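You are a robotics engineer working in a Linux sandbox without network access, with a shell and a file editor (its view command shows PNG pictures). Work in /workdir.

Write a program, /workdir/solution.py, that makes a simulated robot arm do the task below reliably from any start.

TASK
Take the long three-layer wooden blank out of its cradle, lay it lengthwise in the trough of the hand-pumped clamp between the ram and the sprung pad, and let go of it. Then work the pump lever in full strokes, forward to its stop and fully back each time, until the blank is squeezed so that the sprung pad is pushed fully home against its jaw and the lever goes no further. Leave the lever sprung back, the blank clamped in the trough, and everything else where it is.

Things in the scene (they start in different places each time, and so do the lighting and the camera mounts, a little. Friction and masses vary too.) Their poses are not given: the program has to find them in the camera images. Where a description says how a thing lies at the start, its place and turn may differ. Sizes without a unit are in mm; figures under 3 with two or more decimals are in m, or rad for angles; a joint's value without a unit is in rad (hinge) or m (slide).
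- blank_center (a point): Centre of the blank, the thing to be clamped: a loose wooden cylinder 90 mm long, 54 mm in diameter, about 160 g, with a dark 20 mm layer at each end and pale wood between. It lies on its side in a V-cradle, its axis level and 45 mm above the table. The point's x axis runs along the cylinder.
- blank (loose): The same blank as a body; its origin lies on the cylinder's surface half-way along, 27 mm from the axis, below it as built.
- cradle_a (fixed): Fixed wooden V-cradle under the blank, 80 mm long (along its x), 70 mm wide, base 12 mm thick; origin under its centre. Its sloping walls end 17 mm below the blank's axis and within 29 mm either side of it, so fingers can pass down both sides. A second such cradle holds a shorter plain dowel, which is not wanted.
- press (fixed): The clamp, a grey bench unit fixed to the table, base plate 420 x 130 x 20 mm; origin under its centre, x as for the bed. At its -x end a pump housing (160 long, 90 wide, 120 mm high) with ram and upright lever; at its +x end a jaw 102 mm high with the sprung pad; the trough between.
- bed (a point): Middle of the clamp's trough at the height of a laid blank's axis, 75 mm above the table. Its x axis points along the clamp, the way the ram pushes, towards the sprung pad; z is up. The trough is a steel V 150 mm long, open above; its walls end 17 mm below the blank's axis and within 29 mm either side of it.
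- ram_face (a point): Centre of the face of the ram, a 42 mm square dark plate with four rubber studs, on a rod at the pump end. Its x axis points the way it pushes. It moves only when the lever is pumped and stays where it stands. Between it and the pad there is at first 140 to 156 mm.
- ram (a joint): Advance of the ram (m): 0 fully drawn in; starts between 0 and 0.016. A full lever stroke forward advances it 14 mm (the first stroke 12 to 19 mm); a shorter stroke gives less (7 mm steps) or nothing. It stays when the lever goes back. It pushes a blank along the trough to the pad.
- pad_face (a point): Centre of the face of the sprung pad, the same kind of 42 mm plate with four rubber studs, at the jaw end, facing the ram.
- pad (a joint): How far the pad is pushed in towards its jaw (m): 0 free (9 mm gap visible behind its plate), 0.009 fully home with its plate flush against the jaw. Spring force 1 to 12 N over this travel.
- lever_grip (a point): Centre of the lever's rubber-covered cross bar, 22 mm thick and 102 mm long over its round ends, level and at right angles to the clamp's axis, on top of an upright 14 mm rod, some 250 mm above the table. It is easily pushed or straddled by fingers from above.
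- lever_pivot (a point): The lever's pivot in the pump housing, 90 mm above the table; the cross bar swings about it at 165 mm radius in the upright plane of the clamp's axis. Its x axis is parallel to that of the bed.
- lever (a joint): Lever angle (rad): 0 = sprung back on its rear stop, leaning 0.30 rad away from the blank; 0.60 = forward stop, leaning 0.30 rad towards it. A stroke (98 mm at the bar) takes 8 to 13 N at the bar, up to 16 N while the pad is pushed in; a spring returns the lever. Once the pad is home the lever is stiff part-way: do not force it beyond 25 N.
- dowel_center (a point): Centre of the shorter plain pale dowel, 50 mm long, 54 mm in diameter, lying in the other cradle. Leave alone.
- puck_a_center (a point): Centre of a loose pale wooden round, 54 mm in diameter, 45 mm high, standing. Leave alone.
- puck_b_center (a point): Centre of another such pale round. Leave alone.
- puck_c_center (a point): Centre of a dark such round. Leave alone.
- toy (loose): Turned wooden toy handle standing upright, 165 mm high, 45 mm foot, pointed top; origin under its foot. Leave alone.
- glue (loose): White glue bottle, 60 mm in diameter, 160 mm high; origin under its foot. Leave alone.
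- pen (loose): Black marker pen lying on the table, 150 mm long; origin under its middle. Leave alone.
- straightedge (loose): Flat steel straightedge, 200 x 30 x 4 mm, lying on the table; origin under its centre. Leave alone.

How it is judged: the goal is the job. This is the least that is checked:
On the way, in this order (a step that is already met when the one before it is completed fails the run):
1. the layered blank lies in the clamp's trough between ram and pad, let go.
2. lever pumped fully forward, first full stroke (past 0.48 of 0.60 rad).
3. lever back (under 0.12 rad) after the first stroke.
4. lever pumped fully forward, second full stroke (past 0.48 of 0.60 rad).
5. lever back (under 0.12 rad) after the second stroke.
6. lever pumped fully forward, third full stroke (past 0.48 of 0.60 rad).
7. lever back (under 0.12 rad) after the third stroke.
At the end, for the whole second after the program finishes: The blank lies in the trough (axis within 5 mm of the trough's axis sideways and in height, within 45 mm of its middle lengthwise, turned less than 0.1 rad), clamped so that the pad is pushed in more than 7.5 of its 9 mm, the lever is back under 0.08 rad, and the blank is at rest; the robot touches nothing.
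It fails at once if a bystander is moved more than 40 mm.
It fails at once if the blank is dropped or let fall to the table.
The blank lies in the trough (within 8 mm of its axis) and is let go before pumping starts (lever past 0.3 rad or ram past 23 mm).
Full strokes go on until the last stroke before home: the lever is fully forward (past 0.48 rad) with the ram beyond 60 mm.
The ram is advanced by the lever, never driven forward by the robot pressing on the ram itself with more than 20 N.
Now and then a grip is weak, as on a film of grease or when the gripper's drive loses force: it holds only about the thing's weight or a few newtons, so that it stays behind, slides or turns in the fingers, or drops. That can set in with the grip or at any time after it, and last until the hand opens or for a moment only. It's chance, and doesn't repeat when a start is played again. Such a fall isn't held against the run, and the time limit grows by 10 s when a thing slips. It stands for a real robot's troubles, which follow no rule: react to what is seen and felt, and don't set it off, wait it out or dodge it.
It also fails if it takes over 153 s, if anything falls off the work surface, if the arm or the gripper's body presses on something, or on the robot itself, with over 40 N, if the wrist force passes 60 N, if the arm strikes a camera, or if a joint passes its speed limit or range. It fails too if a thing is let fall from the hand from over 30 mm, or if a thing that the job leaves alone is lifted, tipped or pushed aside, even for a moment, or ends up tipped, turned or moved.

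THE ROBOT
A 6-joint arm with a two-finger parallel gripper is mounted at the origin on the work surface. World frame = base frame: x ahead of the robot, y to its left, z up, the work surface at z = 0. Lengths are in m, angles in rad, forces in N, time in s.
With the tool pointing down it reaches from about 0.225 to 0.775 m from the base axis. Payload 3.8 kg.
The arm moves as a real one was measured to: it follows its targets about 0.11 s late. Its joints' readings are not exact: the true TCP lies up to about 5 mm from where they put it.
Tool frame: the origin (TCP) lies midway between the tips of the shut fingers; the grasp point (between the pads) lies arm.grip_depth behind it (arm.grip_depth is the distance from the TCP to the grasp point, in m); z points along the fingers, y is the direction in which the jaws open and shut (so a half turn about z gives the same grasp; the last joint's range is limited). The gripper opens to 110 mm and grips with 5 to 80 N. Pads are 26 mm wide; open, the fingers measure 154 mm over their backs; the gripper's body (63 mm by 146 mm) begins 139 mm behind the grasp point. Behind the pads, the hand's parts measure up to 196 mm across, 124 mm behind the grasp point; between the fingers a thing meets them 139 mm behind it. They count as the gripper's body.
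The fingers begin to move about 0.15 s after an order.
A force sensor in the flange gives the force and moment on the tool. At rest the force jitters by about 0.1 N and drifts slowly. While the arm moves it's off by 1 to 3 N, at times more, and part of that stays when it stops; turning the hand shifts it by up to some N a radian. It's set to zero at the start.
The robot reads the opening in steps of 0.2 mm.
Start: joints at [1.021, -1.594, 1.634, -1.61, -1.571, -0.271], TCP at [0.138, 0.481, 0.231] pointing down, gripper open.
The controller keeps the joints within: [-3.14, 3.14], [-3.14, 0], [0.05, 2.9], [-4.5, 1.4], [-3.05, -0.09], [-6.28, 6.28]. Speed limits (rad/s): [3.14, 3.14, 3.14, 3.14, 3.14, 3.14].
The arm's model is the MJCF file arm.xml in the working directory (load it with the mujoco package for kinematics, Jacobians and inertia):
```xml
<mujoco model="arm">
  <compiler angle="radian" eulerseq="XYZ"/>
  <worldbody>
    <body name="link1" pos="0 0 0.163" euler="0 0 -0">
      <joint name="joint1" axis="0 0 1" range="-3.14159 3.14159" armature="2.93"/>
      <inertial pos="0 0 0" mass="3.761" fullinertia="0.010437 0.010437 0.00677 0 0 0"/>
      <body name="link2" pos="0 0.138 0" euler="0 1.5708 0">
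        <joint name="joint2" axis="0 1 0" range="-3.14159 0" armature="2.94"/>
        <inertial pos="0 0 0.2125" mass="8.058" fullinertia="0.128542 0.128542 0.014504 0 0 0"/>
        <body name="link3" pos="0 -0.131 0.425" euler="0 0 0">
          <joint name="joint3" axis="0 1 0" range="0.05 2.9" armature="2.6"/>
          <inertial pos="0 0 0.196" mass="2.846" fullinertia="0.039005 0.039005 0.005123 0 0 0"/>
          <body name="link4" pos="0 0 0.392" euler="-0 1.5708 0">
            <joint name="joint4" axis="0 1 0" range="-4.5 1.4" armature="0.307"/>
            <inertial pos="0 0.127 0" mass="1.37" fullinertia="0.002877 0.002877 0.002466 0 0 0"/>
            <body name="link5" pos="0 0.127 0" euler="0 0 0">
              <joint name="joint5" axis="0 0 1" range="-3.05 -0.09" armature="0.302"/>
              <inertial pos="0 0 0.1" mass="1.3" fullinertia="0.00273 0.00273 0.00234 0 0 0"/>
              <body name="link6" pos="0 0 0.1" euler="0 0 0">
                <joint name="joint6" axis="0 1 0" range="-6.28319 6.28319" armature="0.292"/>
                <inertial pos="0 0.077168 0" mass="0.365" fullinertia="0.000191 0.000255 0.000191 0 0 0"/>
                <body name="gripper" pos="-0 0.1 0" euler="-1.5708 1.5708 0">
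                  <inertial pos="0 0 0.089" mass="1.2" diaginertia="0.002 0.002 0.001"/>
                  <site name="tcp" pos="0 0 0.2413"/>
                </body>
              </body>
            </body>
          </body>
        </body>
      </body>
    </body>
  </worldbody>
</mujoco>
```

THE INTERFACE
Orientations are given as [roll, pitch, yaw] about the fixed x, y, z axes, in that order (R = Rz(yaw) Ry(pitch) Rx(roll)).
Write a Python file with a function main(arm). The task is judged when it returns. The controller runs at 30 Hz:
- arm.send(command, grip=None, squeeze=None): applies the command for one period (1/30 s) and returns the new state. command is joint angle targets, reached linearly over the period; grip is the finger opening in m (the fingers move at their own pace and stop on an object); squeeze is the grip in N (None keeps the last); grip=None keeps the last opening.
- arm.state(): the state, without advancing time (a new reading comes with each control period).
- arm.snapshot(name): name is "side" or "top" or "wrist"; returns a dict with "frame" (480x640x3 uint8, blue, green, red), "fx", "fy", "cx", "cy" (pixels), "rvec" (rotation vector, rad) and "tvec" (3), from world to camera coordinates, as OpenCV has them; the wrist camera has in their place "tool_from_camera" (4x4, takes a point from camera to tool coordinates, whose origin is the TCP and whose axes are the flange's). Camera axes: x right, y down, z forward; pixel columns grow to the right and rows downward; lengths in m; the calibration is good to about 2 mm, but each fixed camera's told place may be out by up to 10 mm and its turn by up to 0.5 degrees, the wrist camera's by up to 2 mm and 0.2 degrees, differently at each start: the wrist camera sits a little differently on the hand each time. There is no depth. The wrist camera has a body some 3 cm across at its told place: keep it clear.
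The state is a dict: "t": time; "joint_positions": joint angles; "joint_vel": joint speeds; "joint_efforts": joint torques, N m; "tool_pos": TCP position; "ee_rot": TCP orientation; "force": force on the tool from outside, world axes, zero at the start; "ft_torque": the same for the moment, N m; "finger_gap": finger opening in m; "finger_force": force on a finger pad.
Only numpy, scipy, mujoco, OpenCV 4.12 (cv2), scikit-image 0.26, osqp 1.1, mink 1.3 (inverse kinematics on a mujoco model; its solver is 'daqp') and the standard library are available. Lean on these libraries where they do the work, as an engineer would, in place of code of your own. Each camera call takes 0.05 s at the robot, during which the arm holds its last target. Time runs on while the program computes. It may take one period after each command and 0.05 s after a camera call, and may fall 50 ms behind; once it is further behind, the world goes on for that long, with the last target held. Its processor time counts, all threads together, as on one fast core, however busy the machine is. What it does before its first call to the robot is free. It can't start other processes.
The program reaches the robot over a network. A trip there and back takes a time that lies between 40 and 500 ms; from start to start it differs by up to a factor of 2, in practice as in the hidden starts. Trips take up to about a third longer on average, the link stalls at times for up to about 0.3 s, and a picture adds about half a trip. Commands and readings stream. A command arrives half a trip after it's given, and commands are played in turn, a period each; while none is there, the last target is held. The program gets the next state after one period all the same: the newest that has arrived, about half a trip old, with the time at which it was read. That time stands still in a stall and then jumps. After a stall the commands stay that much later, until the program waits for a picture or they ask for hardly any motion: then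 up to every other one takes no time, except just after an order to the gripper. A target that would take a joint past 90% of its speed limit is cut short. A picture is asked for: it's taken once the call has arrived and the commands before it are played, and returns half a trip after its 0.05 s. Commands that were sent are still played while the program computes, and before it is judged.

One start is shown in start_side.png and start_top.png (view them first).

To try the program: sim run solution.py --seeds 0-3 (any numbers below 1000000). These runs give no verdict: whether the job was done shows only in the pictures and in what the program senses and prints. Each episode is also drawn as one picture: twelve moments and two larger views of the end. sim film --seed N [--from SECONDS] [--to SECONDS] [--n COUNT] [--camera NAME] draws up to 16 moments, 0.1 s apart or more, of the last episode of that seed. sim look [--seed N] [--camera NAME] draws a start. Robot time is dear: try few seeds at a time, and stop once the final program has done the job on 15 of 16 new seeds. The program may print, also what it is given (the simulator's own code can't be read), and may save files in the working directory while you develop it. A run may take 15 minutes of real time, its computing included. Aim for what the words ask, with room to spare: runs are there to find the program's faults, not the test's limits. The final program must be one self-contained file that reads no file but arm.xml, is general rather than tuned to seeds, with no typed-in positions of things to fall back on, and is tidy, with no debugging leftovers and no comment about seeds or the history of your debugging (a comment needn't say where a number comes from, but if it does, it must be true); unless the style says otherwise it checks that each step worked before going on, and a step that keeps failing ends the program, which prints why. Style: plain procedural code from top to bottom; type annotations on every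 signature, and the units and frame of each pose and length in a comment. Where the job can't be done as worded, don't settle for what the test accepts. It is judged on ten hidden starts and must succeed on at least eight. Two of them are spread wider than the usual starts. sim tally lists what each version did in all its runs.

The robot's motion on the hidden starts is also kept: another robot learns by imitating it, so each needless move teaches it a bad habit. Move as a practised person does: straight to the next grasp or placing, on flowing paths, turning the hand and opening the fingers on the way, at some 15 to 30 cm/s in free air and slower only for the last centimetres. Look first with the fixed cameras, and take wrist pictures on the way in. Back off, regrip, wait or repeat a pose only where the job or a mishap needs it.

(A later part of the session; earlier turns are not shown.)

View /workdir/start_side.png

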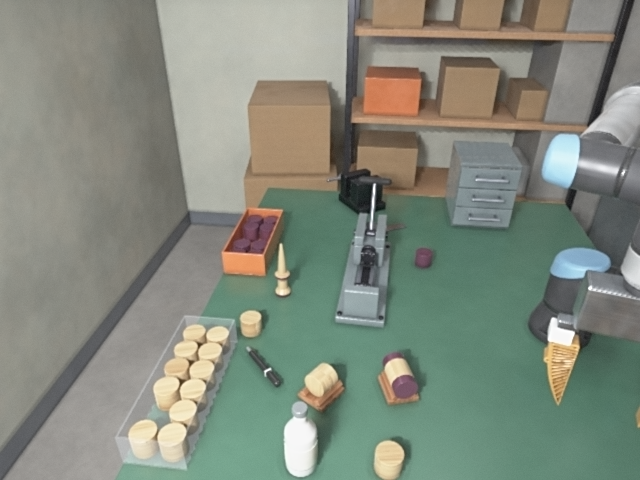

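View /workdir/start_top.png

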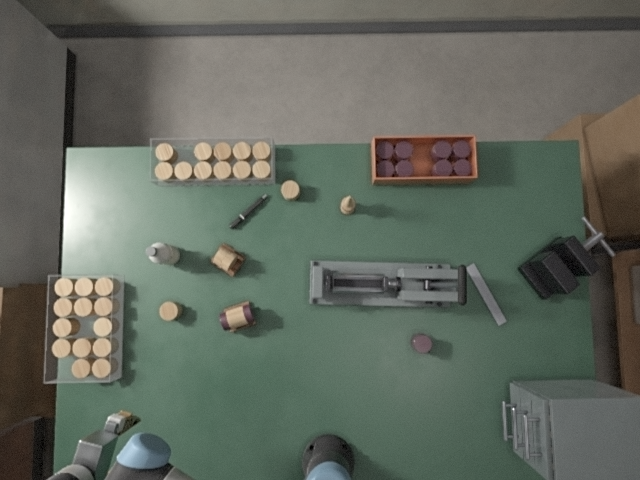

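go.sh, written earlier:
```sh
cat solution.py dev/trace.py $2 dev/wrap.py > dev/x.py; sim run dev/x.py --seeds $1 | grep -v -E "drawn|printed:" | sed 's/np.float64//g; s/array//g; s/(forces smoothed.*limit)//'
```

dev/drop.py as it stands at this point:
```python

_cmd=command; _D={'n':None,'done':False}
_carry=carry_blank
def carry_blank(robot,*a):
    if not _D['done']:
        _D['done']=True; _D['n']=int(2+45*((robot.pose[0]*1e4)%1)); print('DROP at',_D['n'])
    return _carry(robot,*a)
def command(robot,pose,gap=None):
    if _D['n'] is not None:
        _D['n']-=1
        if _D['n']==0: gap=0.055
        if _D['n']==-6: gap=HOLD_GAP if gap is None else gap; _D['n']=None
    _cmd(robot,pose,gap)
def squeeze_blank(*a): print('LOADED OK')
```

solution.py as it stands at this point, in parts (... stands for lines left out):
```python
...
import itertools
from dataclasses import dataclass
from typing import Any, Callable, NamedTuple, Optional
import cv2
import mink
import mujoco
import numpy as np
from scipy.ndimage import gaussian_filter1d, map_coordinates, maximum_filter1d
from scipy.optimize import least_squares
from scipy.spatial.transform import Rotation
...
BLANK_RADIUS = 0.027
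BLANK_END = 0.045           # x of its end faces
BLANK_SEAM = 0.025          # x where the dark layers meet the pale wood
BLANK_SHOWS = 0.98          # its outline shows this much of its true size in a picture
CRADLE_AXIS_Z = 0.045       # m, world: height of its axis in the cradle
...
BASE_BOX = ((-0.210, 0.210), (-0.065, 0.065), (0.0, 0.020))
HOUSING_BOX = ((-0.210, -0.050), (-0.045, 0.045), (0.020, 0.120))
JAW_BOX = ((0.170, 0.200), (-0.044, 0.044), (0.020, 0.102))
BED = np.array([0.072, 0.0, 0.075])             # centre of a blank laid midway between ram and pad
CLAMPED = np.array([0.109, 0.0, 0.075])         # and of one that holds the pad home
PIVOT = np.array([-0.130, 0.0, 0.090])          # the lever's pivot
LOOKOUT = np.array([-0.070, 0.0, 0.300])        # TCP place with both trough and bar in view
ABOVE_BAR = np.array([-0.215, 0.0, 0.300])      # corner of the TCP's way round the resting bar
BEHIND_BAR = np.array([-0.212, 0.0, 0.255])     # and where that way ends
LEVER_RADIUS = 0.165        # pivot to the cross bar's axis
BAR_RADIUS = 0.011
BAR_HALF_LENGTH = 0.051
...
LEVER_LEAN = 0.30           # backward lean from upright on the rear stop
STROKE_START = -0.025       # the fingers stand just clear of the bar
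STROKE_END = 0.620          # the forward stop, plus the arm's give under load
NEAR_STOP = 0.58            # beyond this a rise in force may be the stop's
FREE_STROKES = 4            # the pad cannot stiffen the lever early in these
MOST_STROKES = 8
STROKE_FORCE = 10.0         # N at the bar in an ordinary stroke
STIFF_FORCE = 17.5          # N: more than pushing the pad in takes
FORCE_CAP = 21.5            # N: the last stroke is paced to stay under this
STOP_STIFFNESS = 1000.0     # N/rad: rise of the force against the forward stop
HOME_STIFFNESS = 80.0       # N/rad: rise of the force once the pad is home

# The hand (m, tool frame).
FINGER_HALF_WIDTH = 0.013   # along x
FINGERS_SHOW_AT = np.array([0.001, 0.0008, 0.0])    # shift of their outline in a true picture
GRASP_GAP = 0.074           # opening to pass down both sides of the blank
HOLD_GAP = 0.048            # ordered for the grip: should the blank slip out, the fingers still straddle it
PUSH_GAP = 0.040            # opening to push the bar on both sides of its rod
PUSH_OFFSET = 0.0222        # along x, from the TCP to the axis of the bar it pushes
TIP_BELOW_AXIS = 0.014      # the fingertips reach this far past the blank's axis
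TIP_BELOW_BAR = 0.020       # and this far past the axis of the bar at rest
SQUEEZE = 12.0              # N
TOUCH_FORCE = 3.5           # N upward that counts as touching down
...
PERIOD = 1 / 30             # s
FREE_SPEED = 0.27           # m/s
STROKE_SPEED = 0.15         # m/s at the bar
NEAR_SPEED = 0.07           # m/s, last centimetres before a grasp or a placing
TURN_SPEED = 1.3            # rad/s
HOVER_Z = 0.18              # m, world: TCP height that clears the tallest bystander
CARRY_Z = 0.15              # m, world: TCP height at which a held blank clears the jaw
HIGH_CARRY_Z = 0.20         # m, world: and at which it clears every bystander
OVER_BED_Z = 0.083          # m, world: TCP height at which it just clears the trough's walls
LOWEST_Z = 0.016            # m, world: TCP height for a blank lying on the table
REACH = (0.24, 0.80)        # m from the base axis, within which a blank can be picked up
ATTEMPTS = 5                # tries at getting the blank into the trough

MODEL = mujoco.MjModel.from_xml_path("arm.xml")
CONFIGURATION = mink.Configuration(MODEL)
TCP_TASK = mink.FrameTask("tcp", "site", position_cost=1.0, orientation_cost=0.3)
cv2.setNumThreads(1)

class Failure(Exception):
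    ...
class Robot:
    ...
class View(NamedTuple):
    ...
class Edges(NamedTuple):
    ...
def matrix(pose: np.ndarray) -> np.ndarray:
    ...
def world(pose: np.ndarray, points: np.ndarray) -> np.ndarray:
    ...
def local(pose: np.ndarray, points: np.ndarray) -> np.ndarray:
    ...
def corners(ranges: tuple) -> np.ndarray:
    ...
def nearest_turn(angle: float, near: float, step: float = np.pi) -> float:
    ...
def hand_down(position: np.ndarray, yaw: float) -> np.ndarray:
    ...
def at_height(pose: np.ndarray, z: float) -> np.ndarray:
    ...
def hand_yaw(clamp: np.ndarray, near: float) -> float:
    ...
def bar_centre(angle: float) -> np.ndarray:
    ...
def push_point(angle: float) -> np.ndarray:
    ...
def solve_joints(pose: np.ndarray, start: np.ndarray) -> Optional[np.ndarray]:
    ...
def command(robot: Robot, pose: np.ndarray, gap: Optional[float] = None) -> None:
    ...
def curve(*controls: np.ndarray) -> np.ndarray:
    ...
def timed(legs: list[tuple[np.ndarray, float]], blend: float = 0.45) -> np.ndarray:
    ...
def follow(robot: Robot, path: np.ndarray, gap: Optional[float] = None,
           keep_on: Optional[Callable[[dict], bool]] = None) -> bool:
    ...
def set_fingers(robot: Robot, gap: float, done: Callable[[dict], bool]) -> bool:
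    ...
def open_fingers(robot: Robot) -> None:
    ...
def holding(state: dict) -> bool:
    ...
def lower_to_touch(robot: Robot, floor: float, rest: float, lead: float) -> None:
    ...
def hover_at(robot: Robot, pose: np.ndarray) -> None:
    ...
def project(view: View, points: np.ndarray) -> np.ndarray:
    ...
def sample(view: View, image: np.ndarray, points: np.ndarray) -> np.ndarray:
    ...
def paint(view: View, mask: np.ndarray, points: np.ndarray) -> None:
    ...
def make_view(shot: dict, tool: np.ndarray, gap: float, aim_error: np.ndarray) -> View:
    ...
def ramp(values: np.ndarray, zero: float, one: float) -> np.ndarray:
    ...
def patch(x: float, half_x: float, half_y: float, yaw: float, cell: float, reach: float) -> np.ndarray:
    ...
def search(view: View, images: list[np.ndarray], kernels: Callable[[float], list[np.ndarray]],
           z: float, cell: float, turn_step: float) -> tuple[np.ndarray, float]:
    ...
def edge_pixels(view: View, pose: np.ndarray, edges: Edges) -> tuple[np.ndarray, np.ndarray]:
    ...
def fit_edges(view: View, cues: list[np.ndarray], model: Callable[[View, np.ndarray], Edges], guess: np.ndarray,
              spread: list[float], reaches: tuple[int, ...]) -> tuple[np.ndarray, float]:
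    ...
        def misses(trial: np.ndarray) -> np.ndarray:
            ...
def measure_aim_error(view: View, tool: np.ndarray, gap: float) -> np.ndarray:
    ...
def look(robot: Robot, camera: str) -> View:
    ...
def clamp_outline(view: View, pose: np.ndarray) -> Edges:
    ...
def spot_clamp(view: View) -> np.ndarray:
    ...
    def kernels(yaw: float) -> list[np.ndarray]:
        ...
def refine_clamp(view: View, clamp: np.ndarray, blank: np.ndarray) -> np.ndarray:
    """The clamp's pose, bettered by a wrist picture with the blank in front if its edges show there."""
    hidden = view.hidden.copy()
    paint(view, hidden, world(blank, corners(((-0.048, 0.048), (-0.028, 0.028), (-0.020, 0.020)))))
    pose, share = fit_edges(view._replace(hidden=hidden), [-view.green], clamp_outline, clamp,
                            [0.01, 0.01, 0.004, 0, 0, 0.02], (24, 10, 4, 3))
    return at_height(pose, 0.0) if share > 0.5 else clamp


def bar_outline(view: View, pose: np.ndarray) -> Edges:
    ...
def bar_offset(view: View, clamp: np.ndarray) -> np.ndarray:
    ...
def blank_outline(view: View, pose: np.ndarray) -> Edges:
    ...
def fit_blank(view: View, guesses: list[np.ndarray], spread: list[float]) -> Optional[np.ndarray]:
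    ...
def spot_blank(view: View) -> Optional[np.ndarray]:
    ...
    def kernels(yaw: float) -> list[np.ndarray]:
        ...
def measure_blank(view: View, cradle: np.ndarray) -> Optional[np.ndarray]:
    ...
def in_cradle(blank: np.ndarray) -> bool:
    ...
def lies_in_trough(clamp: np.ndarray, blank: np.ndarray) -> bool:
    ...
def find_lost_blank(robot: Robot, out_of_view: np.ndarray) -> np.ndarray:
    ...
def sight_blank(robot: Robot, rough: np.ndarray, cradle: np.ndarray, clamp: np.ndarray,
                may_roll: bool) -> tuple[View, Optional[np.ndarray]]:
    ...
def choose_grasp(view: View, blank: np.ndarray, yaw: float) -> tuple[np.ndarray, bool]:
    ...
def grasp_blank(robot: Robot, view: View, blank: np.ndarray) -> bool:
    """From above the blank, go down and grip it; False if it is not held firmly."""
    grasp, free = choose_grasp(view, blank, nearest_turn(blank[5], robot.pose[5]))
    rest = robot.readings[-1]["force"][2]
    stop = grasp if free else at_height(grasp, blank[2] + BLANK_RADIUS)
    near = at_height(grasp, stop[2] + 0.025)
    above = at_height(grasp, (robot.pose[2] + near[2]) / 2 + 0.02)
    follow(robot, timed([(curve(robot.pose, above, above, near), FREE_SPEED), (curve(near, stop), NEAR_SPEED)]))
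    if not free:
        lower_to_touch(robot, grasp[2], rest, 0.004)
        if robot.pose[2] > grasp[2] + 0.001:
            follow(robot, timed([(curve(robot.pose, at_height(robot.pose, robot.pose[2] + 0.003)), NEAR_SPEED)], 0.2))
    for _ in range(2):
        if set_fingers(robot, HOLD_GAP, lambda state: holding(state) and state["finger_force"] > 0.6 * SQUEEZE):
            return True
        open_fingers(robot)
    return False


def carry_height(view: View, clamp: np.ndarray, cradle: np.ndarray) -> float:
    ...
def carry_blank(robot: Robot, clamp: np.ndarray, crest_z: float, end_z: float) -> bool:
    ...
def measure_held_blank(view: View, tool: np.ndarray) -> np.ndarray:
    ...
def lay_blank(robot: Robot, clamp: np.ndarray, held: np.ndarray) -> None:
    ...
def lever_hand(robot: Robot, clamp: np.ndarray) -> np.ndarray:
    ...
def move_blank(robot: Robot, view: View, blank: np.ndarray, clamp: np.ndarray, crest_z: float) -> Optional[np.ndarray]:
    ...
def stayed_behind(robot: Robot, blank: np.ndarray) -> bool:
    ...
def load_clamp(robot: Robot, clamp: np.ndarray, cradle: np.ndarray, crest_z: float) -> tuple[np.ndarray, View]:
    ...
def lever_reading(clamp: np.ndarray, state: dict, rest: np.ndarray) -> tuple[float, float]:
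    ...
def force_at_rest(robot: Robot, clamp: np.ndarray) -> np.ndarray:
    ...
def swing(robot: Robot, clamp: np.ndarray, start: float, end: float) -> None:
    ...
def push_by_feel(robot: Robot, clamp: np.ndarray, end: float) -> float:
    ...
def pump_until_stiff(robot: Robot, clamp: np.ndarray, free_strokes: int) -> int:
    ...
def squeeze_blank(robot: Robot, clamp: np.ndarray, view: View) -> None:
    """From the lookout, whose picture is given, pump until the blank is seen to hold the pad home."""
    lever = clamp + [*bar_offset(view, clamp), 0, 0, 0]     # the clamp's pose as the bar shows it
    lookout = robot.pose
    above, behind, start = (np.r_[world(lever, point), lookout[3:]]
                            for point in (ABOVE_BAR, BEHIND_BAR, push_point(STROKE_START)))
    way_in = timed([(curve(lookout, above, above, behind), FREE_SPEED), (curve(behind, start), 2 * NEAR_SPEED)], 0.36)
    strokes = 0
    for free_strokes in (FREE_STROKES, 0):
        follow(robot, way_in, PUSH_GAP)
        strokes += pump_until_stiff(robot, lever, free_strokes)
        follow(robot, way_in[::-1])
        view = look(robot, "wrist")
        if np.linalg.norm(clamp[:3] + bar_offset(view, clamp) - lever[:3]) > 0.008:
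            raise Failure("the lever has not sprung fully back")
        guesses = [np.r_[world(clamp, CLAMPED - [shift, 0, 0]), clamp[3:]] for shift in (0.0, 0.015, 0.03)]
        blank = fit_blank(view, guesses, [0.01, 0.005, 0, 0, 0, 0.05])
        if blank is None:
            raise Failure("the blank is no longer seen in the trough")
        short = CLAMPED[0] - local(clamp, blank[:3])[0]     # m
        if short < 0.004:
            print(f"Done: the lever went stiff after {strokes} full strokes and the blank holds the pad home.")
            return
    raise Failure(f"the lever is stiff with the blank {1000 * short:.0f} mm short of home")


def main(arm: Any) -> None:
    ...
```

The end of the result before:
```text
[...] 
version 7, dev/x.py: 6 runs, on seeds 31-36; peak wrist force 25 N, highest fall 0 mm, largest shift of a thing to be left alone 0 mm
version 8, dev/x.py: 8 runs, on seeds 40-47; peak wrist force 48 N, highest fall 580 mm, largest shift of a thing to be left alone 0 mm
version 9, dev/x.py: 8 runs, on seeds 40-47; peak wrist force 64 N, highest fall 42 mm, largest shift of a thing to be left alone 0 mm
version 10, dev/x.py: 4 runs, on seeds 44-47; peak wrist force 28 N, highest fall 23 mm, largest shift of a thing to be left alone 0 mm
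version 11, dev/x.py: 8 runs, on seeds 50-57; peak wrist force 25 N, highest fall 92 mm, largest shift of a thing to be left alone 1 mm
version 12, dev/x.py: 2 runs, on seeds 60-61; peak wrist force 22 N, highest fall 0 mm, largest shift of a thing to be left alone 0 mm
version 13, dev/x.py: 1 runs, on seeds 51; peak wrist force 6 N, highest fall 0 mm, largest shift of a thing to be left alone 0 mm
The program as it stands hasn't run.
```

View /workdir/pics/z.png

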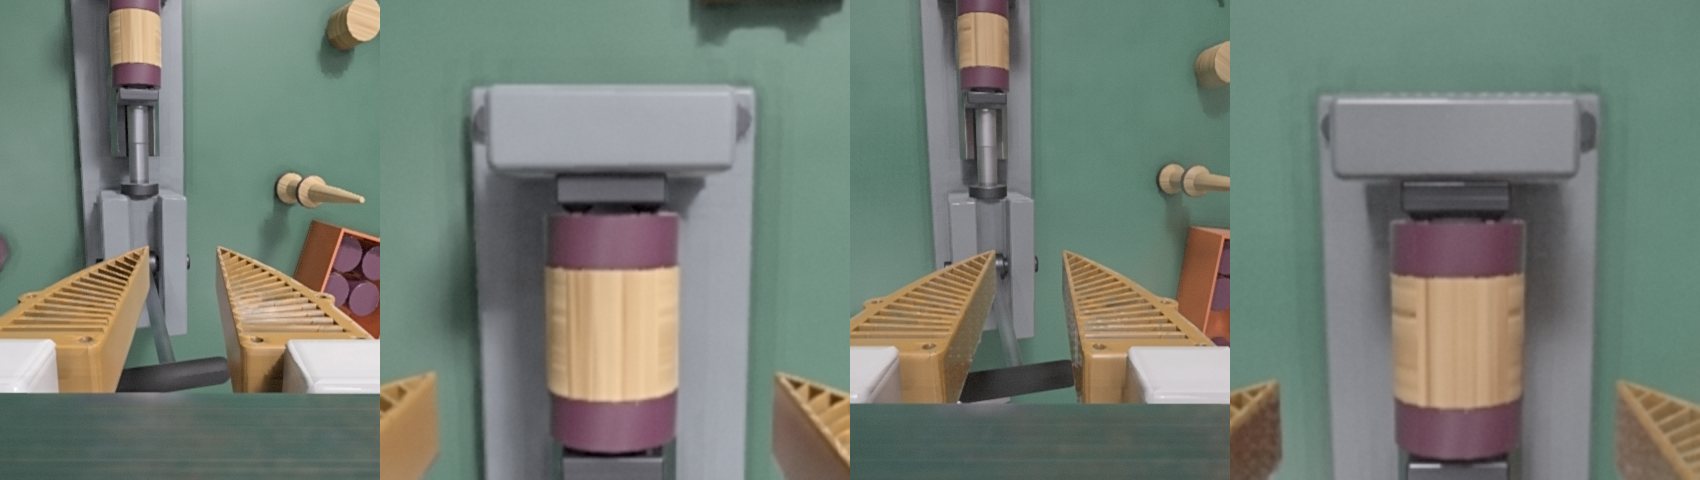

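```bash
cd /workdir; mv data/run_* data/b; python - <<'E'
s=open('solution.py').read()
def rep(a,b):
    global s
    assert s.count(a)==1,a
    s=s.replace(a,b)
rep("ATTEMPTS = 5 ","ATTEMPTS = 7 ")
rep('''            print(f"Done: the lever went stiff after {strokes} full strokes and the blank holds the pad home.")''','''            print(f"Done: the lever is back after {strokes} full strokes and a stiff one; "
                  f"the blank is seen {1000 * abs(short):.1f} mm from its place with the pad home.")''')
rep("FINGERS_SHOW_AT = np.array([0.001, 0.0008, 0.0])    # shift of their outline in a true picture","FINGERS_SHOW_AT = np.array([0.001, 0.0008, 0.0])    # shift of their outline in a well-aimed picture")
rep('''"""The clamp's pose, bettered by a wrist picture with the blank in front if its edges show there."""''','''"""The clamp's pose from a wrist picture that has the blank in front of it; unchanged if its edges do not show."""''')
rep('''        if robot.pose[2] > grasp[2] + 0.001:
''','''        if robot.pose[2] > grasp[2] + 0.001:    # a finger stands on something: lift it off before it shuts
''')
open('solution.py','w').write(s)
E
awk 'length>120{print FILENAME": "FNR}' solution.py; sed -n '20,90p;500,720p' solution.py; python - <<'E'
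import ast,re
s=open('/workdir/solution.py').read(); t=ast.parse(s)
for n in ast.walk(t):
    if isinstance(n,ast.FunctionDef):
        if n.returns is None or any(a.annotation is None for a in n.args.args): print('unannotated',n.name)
        if len(re.findall(r'\b'+n.name+r'\b',s))<2: print('unused',n.name)
for c in re.findall(r'^([A-Z_]+) =',s,re.M):
    if len(re.findall(r'\b'+c+r'\b',s))<2: print('unused',c)
E
```

```text
from scipy.optimize import least_squares
from scipy.spatial.transform import Rotation

# The blank (m, blank frame).
BLANK_RADIUS = 0.027
BLANK_END = 0.045           # x of its end faces
BLANK_SEAM = 0.025          # x where the dark layers meet the pale wood
BLANK_SHOWS = 0.98          # its outline shows this much of its true size in a picture
CRADLE_AXIS_Z = 0.045       # m, world: height of its axis in the cradle

# The clamp (m, clamp frame); a box is its (x, y, z) ranges.
BASE_BOX = ((-0.210, 0.210), (-0.065, 0.065), (0.0, 0.020))
HOUSING_BOX = ((-0.210, -0.050), (-0.045, 0.045), (0.020, 0.120))
JAW_BOX = ((0.170, 0.200), (-0.044, 0.044), (0.020, 0.102))
BED = np.array([0.072, 0.0, 0.075])             # centre of a blank laid midway between ram and pad
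CLAMPED = np.array([0.109, 0.0, 0.075])         # and of one that holds the pad home
PIVOT = np.array([-0.130, 0.0, 0.090])          # the lever's pivot
LOOKOUT = np.array([-0.070, 0.0, 0.300])        # TCP place with both trough and bar in view
ABOVE_BAR = np.array([-0.215, 0.0, 0.300])      # corner of the TCP's way round the resting bar
BEHIND_BAR = np.array([-0.212, 0.0, 0.255])     # and where that way ends
LEVER_RADIUS = 0.165        # pivot to the cross bar's axis
BAR_RADIUS = 0.011
BAR_HALF_LENGTH = 0.051

# Pumping. Angles (rad) are the lever's: 0 on its rear stop, 0.6 on its forward stop.
LEVER_LEAN = 0.30           # backward lean from upright on the rear stop
STROKE_START = -0.025       # the fingers stand just clear of the bar
STROKE_END = 0.620          # the forward stop, plus the arm's give under load
NEAR_STOP = 0.58            # beyond this a rise in force may be the stop's
FREE_STROKES = 4            # the pad cannot stiffen the lever early in these
MOST_STROKES = 8
STROKE_FORCE = 10.0         # N at the bar in an ordinary stroke
STIFF_FORCE = 17.5          # N: more than pushing the pad in takes
FORCE_CAP = 21.5            # N: the last stroke is paced to stay under this
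STOP_STIFFNESS = 1000.0     # N/rad: rise of the force against the forward stop
HOME_STIFFNESS = 80.0       # N/rad: rise of the force once the pad is home

# The hand (m, tool frame).
FINGER_HALF_WIDTH = 0.013   # along x
FINGERS_SHOW_AT = np.array([0.001, 0.0008, 0.0])    # shift of their outline in a well-aimed picture
GRASP_GAP = 0.074           # opening to pass down both sides of the blank
HOLD_GAP = 0.048            # ordered for the grip: should the blank slip out, the fingers still straddle it
PUSH_GAP = 0.040            # opening to push the bar on both sides of its rod
PUSH_OFFSET = 0.0222        # along x, from the TCP to the axis of the bar it pushes
TIP_BELOW_AXIS = 0.014      # the fingertips reach this far past the blank's axis
TIP_BELOW_BAR = 0.020       # and this far past the axis of the bar at rest
SQUEEZE = 12.0              # N
TOUCH_FORCE = 3.5           # N upward that counts as touching down

# Motion.
PERIOD = 1 / 30             # s
FREE_SPEED = 0.27           # m/s
STROKE_SPEED = 0.15         # m/s at the bar
NEAR_SPEED = 0.07           # m/s, last centimetres before a grasp or a placing
TURN_SPEED = 1.3            # rad/s
HOVER_Z = 0.18              # m, world: TCP height that clears the tallest bystander
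CARRY_Z = 0.15              # m, world: TCP height at which a held blank clears the jaw
HIGH_CARRY_Z = 0.20         # m, world: and at which it clears every bystander
OVER_BED_Z = 0.083          # m, world: TCP height at which it just clears the trough's walls
LOWEST_Z = 0.016            # m, world: TCP height for a blank lying on the table
REACH = (0.24, 0.80)        # m from the base axis, within which a blank can be picked up
ATTEMPTS = 7                # tries at getting the blank into the trough

MODEL = mujoco.MjModel.from_xml_path("arm.xml")
CONFIGURATION = mink.Configuration(MODEL)
TCP_TASK = mink.FrameTask("tcp", "site", position_cost=1.0, orientation_cost=0.3)
cv2.setNumThreads(1)


class Failure(Exception):
    """The job cannot go on; the message says why."""

def bar_offset(view: View, clamp: np.ndarray) -> np.ndarray:
    """How far (m, world) the resting bar is seen from where the clamp's pose puts it."""
    guess = np.r_[world(clamp, bar_centre(0.0)), clamp[3:]]
    pose, share = fit_edges(view, [-0.3 * np.log(view.light)], bar_outline, guess, [0.005, 0.005, 0, 0, 0, 0], (8, 3))
    if share < 0.4:
        raise Failure("the lever is not seen on its rear stop")
    return pose[:3] - guess[:3]


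# ---------------------------------------------------------------- finding the blank

def blank_outline(view: View, pose: np.ndarray) -> Edges:
    """The rims, seams and flanks of the blank; cue 0 is purple, 1 darkness, 2 brightness."""
    eye = local(pose, view.eye)
    facing, half_seen = np.arctan2(eye[2], eye[1]), np.arccos(min(1.0, BLANK_RADIUS / np.hypot(eye[1], eye[2])))
    axis = np.array([1.0, 0.0, 0.0])
    samples = []
    for side in (-1, 1):
        for angle in facing + half_seen * np.linspace(-0.7, 0.7, 21):
            radial = np.array([0.0, np.cos(angle), np.sin(angle)])
            around = np.array([0.0, -np.sin(angle), np.cos(angle)])
            samples.append((BLANK_RADIUS * radial + side * BLANK_END * axis, around, side * axis, 0))
            samples.append((BLANK_RADIUS * radial + side * BLANK_SEAM * axis, around, -side * axis, 1))
        radial = np.array([0.0, np.cos(facing + side * half_seen), np.sin(facing + side * half_seen)])
        samples += [(BLANK_RADIUS * radial + x * axis, axis, radial, 0 if abs(x) > BLANK_SEAM else 2)
                    for x in np.linspace(-0.042, 0.042, 43) if abs(abs(x) - BLANK_SEAM) > 0.002]
    edges = Edges(*map(np.array, zip(*samples)))
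    return edges._replace(point=BLANK_SHOWS * edges.point)


def fit_blank(view: View, guesses: list[np.ndarray], spread: list[float]) -> Optional[np.ndarray]:
    """The blank's pose, fitted from the first guess that does well or else the best; None if all do badly."""
    purple = 3 * view.light * (-view.green - 0.5 * np.maximum(view.warm - 0.2, 0))
    best_pose, best_share = None, 0.5
    for guess in guesses:
        pose, share = fit_edges(view, [purple, -view.light, view.light], blank_outline, guess, spread, (12, 6, 3))
        if share > best_share:
            best_pose, best_share = pose, share
        if share > 0.75:
            break
    return best_pose


def spot_blank(view: View) -> Optional[np.ndarray]:
    """Rough pose of the blank, were it at cradle height: pale wood between two purple layers. None if not in view."""
    cell = 0.005    # m
    purple = ramp(view.green, -0.01, -0.06) * ramp(view.warm, 0.40, 0.30)
    pale = ramp(view.green, -0.06, -0.03) * ramp(view.warm, 0.10, 0.18) * ramp(view.warm, 0.60, 0.50)

    def kernels(yaw: float) -> list[np.ndarray]:
        """The three layers seen from above (m, blank frame)."""
        return [patch(x, half, 0.022, yaw, cell, 0.055) for x, half in ((-0.035, 0.010), (0.035, 0.010), (0, 0.025))]

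    pose, score = search(view, [purple, purple, pale], kernels, CRADLE_AXIS_Z + 0.015, cell, 0.15)
    return at_height(pose, CRADLE_AXIS_Z) if score > 0.52 else None


def measure_blank(view: View, cradle: np.ndarray) -> Optional[np.ndarray]:
    """Pose of the blank in a wrist picture, in the cradle at this pose or fallen anywhere. None if not in view."""
    rough = spot_blank(view)
    if rough is None:
        return None
    if np.linalg.norm(rough[:2] - cradle[:2]) < 0.04 and abs(nearest_turn(rough[5], cradle[5]) - cradle[5]) < 0.3:
        pose = fit_blank(view, [rough], [0.01, 0.01, 0, 0, 0, 0.2])
        if pose is not None:
            return pose
    sight = (rough[:3] - view.eye) / (rough[2] - view.eye[2])
    guesses = [np.array([*(rough[:3] + sight * (z - rough[2])), 0.0, pitch, rough[5]])
               for pitch in (0.0, -0.5, 0.5) for z in (BLANK_RADIUS, 0.06, 0.09)]
    return fit_blank(view, guesses, [0.02, 0.02, 0.03, 0, 0.3, 0.2])


def in_cradle(blank: np.ndarray) -> bool:
    """Whether measure_blank found this pose in the cradle, where it keeps the known height."""
    return bool(blank[2] == CRADLE_AXIS_Z)


def lies_in_trough(clamp: np.ndarray, blank: np.ndarray) -> bool:
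    """Whether a blank at this pose is seated in the trough, clear of ram and pad."""
    return bool(np.all(np.abs(local(clamp, blank[:3]) - BED) < [0.040, 0.005, 0.011])
                and abs(blank[4]) < 0.15 and abs(nearest_turn(blank[5], clamp[5]) - clamp[5]) < 0.08)


def find_lost_blank(robot: Robot, out_of_view: np.ndarray) -> np.ndarray:
    """Rough pose of a blank that got away; out_of_view is a tool pose that hides nothing from the top camera."""
    hover_at(robot, at_height(robot.pose, max(robot.pose[2], HOVER_Z)))
    for camera, viewpoint in (("wrist", None), ("top", None), ("top", out_of_view)):
        if viewpoint is not None:
            hover_at(robot, viewpoint)
        blank = spot_blank(look(robot, camera))
        if blank is not None:
            return blank
    raise Failure("the blank got away and is not seen lying anywhere")


def sight_blank(robot: Robot, rough: np.ndarray, cradle: np.ndarray, clamp: np.ndarray,
                may_roll: bool) -> tuple[View, Optional[np.ndarray]]:
    """Bring the hand over the blank; return the wrist picture and the blank's pose, None if not seen at rest."""
    if not REACH[0] < np.linalg.norm(rough[:2]) < REACH[1]:
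        raise Failure(f"the blank lies out of reach, at {np.round(rough[:2], 2)}")
    yaw = nearest_turn(rough[5], hand_yaw(clamp, robot.pose[5]))
    hover_at(robot, at_height(hand_down(rough[:3], yaw), HOVER_Z))
    view = look(robot, "wrist")
    blank = measure_blank(view, cradle)
    for _ in range(6):
        if blank is None or not may_roll or in_cradle(blank):
            return view, blank
        view, before = look(robot, "wrist"), blank
        blank = measure_blank(view, cradle)
        may_roll = blank is not None and np.linalg.norm(blank[:2] - before[:2]) > 0.003
    return view, None


# ---------------------------------------------------------------- moving the blank

def choose_grasp(view: View, blank: np.ndarray, yaw: float) -> tuple[np.ndarray, bool]:
    """Tool pose for grasping the blank, and whether the fingers' way down is known to be free."""
    grasp = hand_down(blank[:3] - [0, 0, TIP_BELOW_AXIS], yaw)
    if in_cradle(blank):
        return grasp, True
    if blank[2] < BLANK_RADIUS + 0.012:
        # On the table: take it where bare mat shows under both fingers (m, tool frame).
        grasp = at_height(grasp, LOWEST_Z)
        beside = np.linspace(GRASP_GAP / 2, GRASP_GAP / 2 + 0.012, 5)
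        footprints = corners((np.linspace(-0.015, 0.015, 9), np.r_[-beside, beside], (0.0,)))
        for shift in (0.0, -0.01, 0.01, -0.02, 0.02):
            shifted = hand_down(world(grasp, [shift, 0, 0]), yaw)
            if np.mean(sample(view, view.green, world(shifted, footprints)) > 0.04) > 0.96:
                return shifted, True
    return grasp, False


def grasp_blank(robot: Robot, view: View, blank: np.ndarray) -> bool:
    """From above the blank, go down and grip it; False if it is not held firmly."""
    grasp, free = choose_grasp(view, blank, nearest_turn(blank[5], robot.pose[5]))
    rest = robot.readings[-1]["force"][2]
    stop = grasp if free else at_height(grasp, blank[2] + BLANK_RADIUS)
    near = at_height(grasp, stop[2] + 0.025)
    above = at_height(grasp, (robot.pose[2] + near[2]) / 2 + 0.02)
    follow(robot, timed([(curve(robot.pose, above, above, near), FREE_SPEED), (curve(near, stop), NEAR_SPEED)]))
    if not free:
        lower_to_touch(robot, grasp[2], rest, 0.004)
        if robot.pose[2] > grasp[2] + 0.001:    # a finger stands on something: lift it off before it shuts
            follow(robot, timed([(curve(robot.pose, at_height(robot.pose, robot.pose[2] + 0.003)), NEAR_SPEED)], 0.2))
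    for _ in range(2):
        if set_fingers(robot, HOLD_GAP, lambda state: holding(state) and state["finger_force"] > 0.6 * SQUEEZE):
            return True
        open_fingers(robot)
    return False


def carry_height(view: View, clamp: np.ndarray, cradle: np.ndarray) -> float:
    """TCP height (m, world) for the carry from the cradle: low if the top camera shows only mat under the way."""
    way = world(clamp, BED)[:2] - cradle[:2]
    heading = np.array([*cradle[:2], 0.0, 0.0, 0.0, np.arctan2(way[1], way[0])])
    # A grid (m, world) under the blank and fingers, from beyond the cradle to short of the clamp.
    points = world(heading, corners((np.arange(0.075, np.linalg.norm(way), 0.005), np.linspace(-0.045, 0.045, 19),
                                     (CARRY_Z - 0.03,))))
    own = np.zeros_like(view.hidden)
    paint(view, own, world(clamp, corners(((-0.22, 0.22), (-0.075, 0.075), (0.0, 0.11)))))
    paint(view, own, world(cradle, corners(((-0.055, 0.055), (-0.045, 0.045), (-CRADLE_AXIS_Z, BLANK_RADIUS)))))
    taken = (sample(view, view.green, points) < 0.03) & (sample(view, own, points) == 0)
    return HIGH_CARRY_Z if taken.sum() > 3 else CARRY_Z


def carry_blank(robot: Robot, clamp: np.ndarray, crest_z: float, end_z: float) -> bool:
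    """Carry the blank in one arc, by these TCP heights (m, world), to above the trough; False if it is lost."""
    end = hand_down(world(clamp, [BED[0], 0.0, end_z]), hand_yaw(clamp, robot.pose[5]))
    up, over = at_height(robot.pose, crest_z), at_height(end, crest_z)
    path = timed([(curve(robot.pose, up, up, up, over, over, over, end), FREE_SPEED)], 0.55)
    return follow(robot, path, keep_on=holding)


def measure_held_blank(view: View, tool: np.ndarray) -> np.ndarray:
    """Pose of the blank between the fingers, which may have let it slide or tip; as gripped if that cannot be seen."""
    guesses = [np.array([*world(tool, [shift, 0.0, -TIP_BELOW_AXIS]), 0.0, pitch, tool[5]])
               for pitch in (0.0, -0.4, 0.4, -0.8, 0.8) for shift in (0.0, -0.015, 0.015)]
    held = fit_blank(view, guesses, [0.01, 0.01, 0.01, 0, 0.2, 0.02])
    return held if held is not None and np.linalg.norm(held[:3] - guesses[0][:3]) < 0.035 else guesses[0]


def lay_blank(robot: Robot, clamp: np.ndarray, held: np.ndarray) -> None:
    """From above the trough, set down the blank, now at pose `held`, and let go."""
    rest = robot.readings[-1]["force"][2]
    in_hand = local(robot.pose, held[:3])   # m, tool frame
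    # The depth it was gripped at is surer than the picture, unless that shows a slide.
    in_hand[2] = np.clip(-TIP_BELOW_AXIS, in_hand[2] - 0.004, in_hand[2] + 0.001)
    place = hand_down(np.zeros(3), hand_yaw(clamp, robot.pose[5]))
    tipped = abs(held[4]) > 0.12
    if tipped:
        place[4] = -np.clip(held[4], -0.6, 0.6)
    place[:3] = world(clamp, BED) - world(place, in_hand)
    place[2] = max(place[2], BED[2] - 0.022)    # the fingertips stay above the trough's walls
    # A blank that the wrist cannot level hangs lower at one end.
    margin = 0.0012 + tipped * (0.004 + BLANK_END * abs(np.sin(held[4] + place[4])))
    stop = at_height(place, place[2] + margin)
    above = at_height(place, (robot.pose[2] + stop[2]) / 2)
    if follow(robot, timed([(curve(robot.pose, above, above, stop), NEAR_SPEED)]), keep_on=holding):
        lower_to_touch(robot, place[2] - 0.004, rest, 0.0011)
    open_fingers(robot)


def lever_hand(robot: Robot, clamp: np.ndarray) -> np.ndarray:
    """Tool [roll, pitch, yaw] (rad) for the lever: upright, or leaning outward if the elbow would be near straight."""
    yaw = hand_yaw(clamp, robot.pose[5])
    farthest = world(clamp, ABOVE_BAR)
    outward = np.sign(farthest[:2] @ [-np.sin(yaw), np.cos(yaw)])
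    for lean in np.arange(0.0, 0.45, 0.05):
        turn = np.array([np.pi + outward * lean, 0.0, yaw])
        joints = solve_joints(np.r_[farthest, turn], robot.joints)
        if joints is not None and joints[2] > 0.45:
            return turn
    raise Failure("the lever is out of the arm's reach")


def move_blank(robot: Robot, view: View, blank: np.ndarray, clamp: np.ndarray, crest_z: float) -> Optional[np.ndarray]:
    """From above the blank, take it and lay it in the trough; return the clamp's pose as seen then, None on a slip."""
    # A fallen blank may have things in its way and sit askew in the hand, so it is kept higher.
    heights = (crest_z, OVER_BED_Z) if in_cradle(blank) else (HIGH_CARRY_Z, CARRY_Z - 0.01)     # m, world
    if not (grasp_blank(robot, view, blank) and carry_blank(robot, clamp, *heights)):
unused main
```

```bash
cd /workdir; sed -i 's/LOOKOUT = np.array(\[-0.070,/LOOKOUT = np.array([-0.075,/' solution.py; sim run solution.py --seeds 1000-1007 | grep -v -E "printed:" | sed 's/(forces smoothed.*limit)//'; sim tally | tail -2
```

```text
seed 1000: ran (40.25 s, 0.65 s of it while the program computed)
  peaks : {'wrist_N': 20.7, 'joint_speed': 0.29}
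    The blank did not get into the trough; going back for it.
    Done: the lever is back after 5 full strokes and a stiff one; the blank is seen 0.2 mm from its place with the pad home.
seed 1001: ran (40.32 s, 0.82 s of it while the program computed)
  peaks : {'wrist_N': 20.92, 'joint_speed': 0.41}
    The blank did not get into the trough; going back for it.
    The blank did not get into the trough; going back for it.
    Done: the lever is back after 4 full strokes and a stiff one; the blank is seen 0.9 mm from its place with the pad home.
seed 1002: ran (32.5 s, 0.54 s of it while the program computed)
  peaks : {'wrist_N': 21.59, 'joint_speed': 0.27}
    Done: the lever is back after 5 full strokes and a stiff one; the blank is seen 1.0 mm from its place with the pad home.
seed 1003: ran (32.54 s, 0.51 s of it while the program computed)
  peaks : {'wrist_N': 21.18, 'joint_speed': 0.24}
    Done: the lever is back after 5 full strokes and a stiff one; the blank is seen 0.1 mm from its place with the pad home.
seed 1004: ran (35.44 s, 0.62 s of it while the program computed)
  peaks : {'wrist_N': 20.89, 'joint_speed': 0.31}
    Done: the lever is back after 5 full strokes and a stiff one; the blank is seen 1.4 mm from its place with the pad home.
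seed 1005: ran (40.14 s, 0.66 s of it while the program computed)
  peaks : {'wrist_N': 20.15, 'joint_speed': 0.26}
    The blank did not get into the trough; going back for it.
    Done: the lever is back after 5 full strokes and a stiff one; the blank is seen 0.1 mm from its place with the pad home.
seed 1006: ran (37.08 s, 0.88 s of it while the program computed)
  peaks : {'wrist_N': 20.03, 'joint_speed': 0.23}
    The blank did not get into the trough; going back for it.
    Done: the lever is back after 4 full strokes and a stiff one; the blank is seen 1.4 mm from its place with the pad home.
seed 1007: ran (35.88 s, 0.53 s of it while the program computed)
  peaks : {'wrist_N': 21.02, 'joint_speed': 0.27}
    Done: the lever is back after 5 full strokes and a stiff one; the blank is seen 1.2 mm from its place with the pad home.
seed 1000 drawn, picture: /workdir/pics/film_73_1000.png
seed 1001 drawn, picture: /workdir/pics/film_73_1001.png
seed 1002 drawn, picture: /workdir/pics/film_73_1002.png
seed 1003 drawn, picture: /workdir/pics/film_73_1003.png
seed 1004 drawn, picture: /workdir/pics/film_73_1004.png
seed 1005 drawn, picture: /workdir/pics/film_73_1005.png
seed 1006 drawn, picture: /workdir/pics/film_73_1006.png
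seed 1007 drawn, picture: /workdir/pics/film_73_1007.png
8 run
version 13, dev/x.py: 1 runs, on seeds 51; peak wrist force 6 N, highest fall 0 mm, largest shift of a thing to be left alone 0 mm
version 14, solution.py as it stands: 8 runs, on seeds 1000-1007; peak wrist force 22 N, highest fall 0 mm, largest shift of a thing to be left alone 0 mm
```

```bash
cd /workdir; cat > dev/lift.py <<'E'

def load_clamp(robot,clamp,cradle,crest):
    global SQUEEZE,HOLD_GAP
    view,blank=sight_blank(robot,cradle,cradle,clamp,False)
    for k in range(16):
        SQUEEZE,HOLD_GAP=[(12.,.048),(20.,.048),(12.,0.001),(30.,.048)][k%4]
        if k==0: grasp_blank(robot,view,blank); g=robot.pose
        else: set_fingers(robot,HOLD_GAP,lambda s:s['finger_gap']<.056 and s['finger_force']>.6*SQUEEZE)
        i=len(robot.readings); f0=robot.readings[-8]['force'][2]
        follow(robot,timed([(curve(g,at_height(g,g[2]+.025)),FREE_SPEED)],.55)); set_fingers(robot,None,lambda s:False)
        R=robot.readings[i:]; ok=R[-1]['finger_gap']>.0505
        print(k,SQUEEZE,HOLD_GAP,'ok' if ok else 'SLIP','gap %.1f ff %.1f minff %.1f fz %.1f'%(R[-1]['finger_gap']*1e3,R[-1]['finger_force'],min(r['finger_force'] for r in R),R[-1]['force'][2]-f0))
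        if not ok: open_fingers(robot)
        follow(robot,timed([(curve(robot.pose,g),.06)])); open_fingers(robot)
    raise Failure('test over')
E
cat solution.py dev/lift.py > dev/x.py; sim run dev/x.py --seeds 1000,1001,1005,1006 | grep -v -E "printed:|drawn|peaks"
```

```text
seed 1000: ran (77.78 s, 0.47 s of it while the program computed)
    0 12.0 0.048 ok gap 52.0 ff 12.0 minff 12.0 fz -2.5
    1 20.0 0.048 ok gap 51.7 ff 20.0 minff 20.0 fz -2.3
    2 12.0 0.001 ok gap 52.0 ff 12.0 minff 12.0 fz -3.2
    3 30.0 0.048 ok gap 51.4 ff 30.0 minff 30.0 fz -2.5
    4 12.0 0.048 ok gap 52.0 ff 12.0 minff 12.0 fz -3.4
    5 20.0 0.048 ok gap 51.7 ff 20.0 minff 20.0 fz -2.5
    6 12.0 0.001 ok gap 52.0 ff 12.0 minff 12.0 fz -3.8
    7 30.0 0.048 ok gap 51.4 ff 30.0 minff 30.0 fz -2.4
    8 12.0 0.048 ok gap 52.0 ff 12.0 minff 12.0 fz -3.6
    9 20.0 0.048 ok gap 51.7 ff 20.0 minff 20.0 fz -2.2
    10 12.0 0.001 ok gap 52.0 ff 12.0 minff 12.0 fz -2.5
    11 30.0 0.048 ok gap 51.4 ff 30.0 minff 30.0 fz -2.8
    12 12.0 0.048 ok gap 52.0 ff 12.0 minff 12.0 fz -2.2
    13 20.0 0.048 ok gap 51.7 ff 20.0 minff 20.0 fz -2.7
    14 12.0 0.001 ok gap 52.0 ff 12.0 minff 12.0 fz -3.2
    15 30.0 0.048 ok gap 51.4 ff 30.0 minff 30.0 fz -2.6
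    Stopped: test over.
seed 1001: ran (77.89 s, 0.35 s of it while the program computed)
    0 12.0 0.048 ok gap 52.0 ff 12.0 minff 12.0 fz -2.7
    1 20.0 0.048 ok gap 51.7 ff 20.0 minff 20.0 fz -2.9
    2 12.0 0.001 ok gap 52.0 ff 12.0 minff 12.0 fz -2.9
    3 30.0 0.048 ok gap 51.4 ff 30.0 minff 30.0 fz -2.2
    4 12.0 0.048 ok gap 52.0 ff 12.0 minff 12.0 fz -3.2
    5 20.0 0.048 ok gap 51.7 ff 20.0 minff 20.0 fz -1.9
    6 12.0 0.001 ok gap 52.0 ff 12.0 minff 12.0 fz -1.9
    7 30.0 0.048 ok gap 51.4 ff 30.0 minff 30.0 fz -3.0
    8 12.0 0.048 ok gap 52.0 ff 12.0 minff 12.0 fz -3.0
    9 20.0 0.048 ok gap 51.7 ff 20.0 minff 20.0 fz -3.0
    10 12.0 0.001 ok gap 52.0 ff 12.0 minff 12.0 fz -3.2
    11 30.0 0.048 SLIP gap 48.0 ff 0.0 minff 0.0 fz -0.3
    12 12.0 0.048 ok gap 51.8 ff 12.0 minff 12.0 fz -3.1
    13 20.0 0.048 ok gap 51.2 ff 20.0 minff 20.0 fz -3.7
    14 12.0 0.001 ok gap 51.8 ff 12.0 minff 12.0 fz -2.2
    15 30.0 0.048 ok gap 50.7 ff 30.0 minff 30.0 fz -2.6
    Stopped: test over.
seed 1005: ran (78.51 s, 0.48 s of it while the program computed)
    0 12.0 0.048 ok gap 52.0 ff 12.0 minff 12.0 fz -2.0
    1 20.0 0.048 ok gap 51.7 ff 20.0 minff 20.0 fz -3.1
    2 12.0 0.001 ok gap 52.0 ff 12.0 minff 12.0 fz -2.3
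    3 30.0 0.048 ok gap 51.4 ff 30.0 minff 30.0 fz -3.1
    4 12.0 0.048 ok gap 52.0 ff 12.0 minff 12.0 fz -1.6
    5 20.0 0.048 ok gap 51.7 ff 20.0 minff 20.0 fz -2.5
    6 12.0 0.001 ok gap 52.0 ff 12.0 minff 12.0 fz -2.2
    7 30.0 0.048 ok gap 51.2 ff 20.8 minff 20.8 fz -1.3
    8 12.0 0.048 SLIP gap 48.0 ff 0.0 minff 0.0 fz -0.9
    9 20.0 0.048 ok gap 51.2 ff 20.0 minff 20.0 fz -2.1
    10 12.0 0.001 ok gap 51.8 ff 12.0 minff 12.0 fz -2.2
    11 30.0 0.048 ok gap 50.7 ff 30.0 minff 30.0 fz -2.4
    12 12.0 0.048 ok gap 51.8 ff 12.0 minff 12.0 fz -1.7
    13 20.0 0.048 ok gap 51.2 ff 20.0 minff 20.0 fz -2.8
    14 12.0 0.001 ok gap 51.8 ff 12.0 minff 12.0 fz -1.9
    15 30.0 0.048 ok gap 50.7 ff 30.0 minff 30.0 fz -3.0
    Stopped: test over.
seed 1006: ran (79.67 s, 0.49 s of it while the program computed)
    0 12.0 0.048 SLIP gap 48.0 ff 0.0 minff 0.0 fz -0.2
    1 20.0 0.048 ok gap 51.2 ff 20.0 minff 20.0 fz -1.9
    2 12.0 0.001 ok gap 51.8 ff 12.0 minff 12.0 fz -1.4
    3 30.0 0.048 ok gap 50.7 ff 30.0 minff 30.0 fz -2.5
    4 12.0 0.048 ok gap 51.8 ff 12.0 minff 12.0 fz -2.4
    5 20.0 0.048 ok gap 51.2 ff 20.0 minff 9.9 fz -2.0
    6 12.0 0.001 ok gap 51.8 ff 12.0 minff 12.0 fz -2.2
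    7 30.0 0.048 ok gap 50.7 ff 30.0 minff 30.0 fz -2.6
    8 12.0 0.048 ok gap 51.8 ff 12.0 minff 12.0 fz -1.0
    9 20.0 0.048 ok gap 51.2 ff 20.0 minff 20.0 fz -1.0
    10 12.0 0.001 ok gap 51.8 ff 12.0 minff 12.0 fz -1.8
    11 30.0 0.048 ok gap 50.7 ff 30.0 minff 30.0 fz -2.4
    12 12.0 0.048 ok gap 51.8 ff 12.0 minff 12.0 fz -2.5
    13 20.0 0.048 ok gap 51.2 ff 20.0 minff 20.0 fz -2.1
    14 12.0 0.001 ok gap 51.8 ff 12.0 minff 12.0 fz -2.2
    15 30.0 0.048 ok gap 50.7 ff 30.0 minff 30.0 fz -1.7
    Stopped: test over.
4 run
```

```bash
cd /workdir; sed -i 's/^SQUEEZE = 12.0/SQUEEZE = 20.0/' solution.py; sed -i "s/int(2+45\*((robot.pose\[0\]\*1e4)%1))/int((np.linalg.norm(robot.pose[:2]-world(a[0],BED)[:2])+.03)\/.27*30+8+10*((robot.pose[0]*1e4)%1))/" dev/drop.py; sh dev/go.sh 44-47 dev/drop.py | grep -E "seed|peaks|DROP|LOADED|Stopped|going|lower_to|held"
```

```text
seed 44: ran (17.32 s, 1.07 s of it while the program computed)
  peaks : {'wrist_N': 5.41, 'joint_speed': 0.27}
    DROP at 53
    The blank did not get into the trough; going back for it.
    LOADED OK
seed 45: ran (16.77 s, 1.03 s of it while the program computed)
  peaks : {'wrist_N': 2.56, 'joint_speed': 0.3}
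    DROP at 58
    The blank did not get into the trough; going back for it.
    LOADED OK
seed 46: ran (17.94 s, 1.01 s of it while the program computed)
  peaks : {'wrist_N': 47.23, 'joint_speed': 0.27}
    DROP at 53
    The blank did not get into the trough; going back for it.
    LOADED OK
seed 47: ran (17.35 s, 1.04 s of it while the program computed)
  peaks : {'wrist_N': 48.39, 'joint_speed': 0.27}
    DROP at 51
    The blank did not get into the trough; going back for it.
    LOADED OK
```

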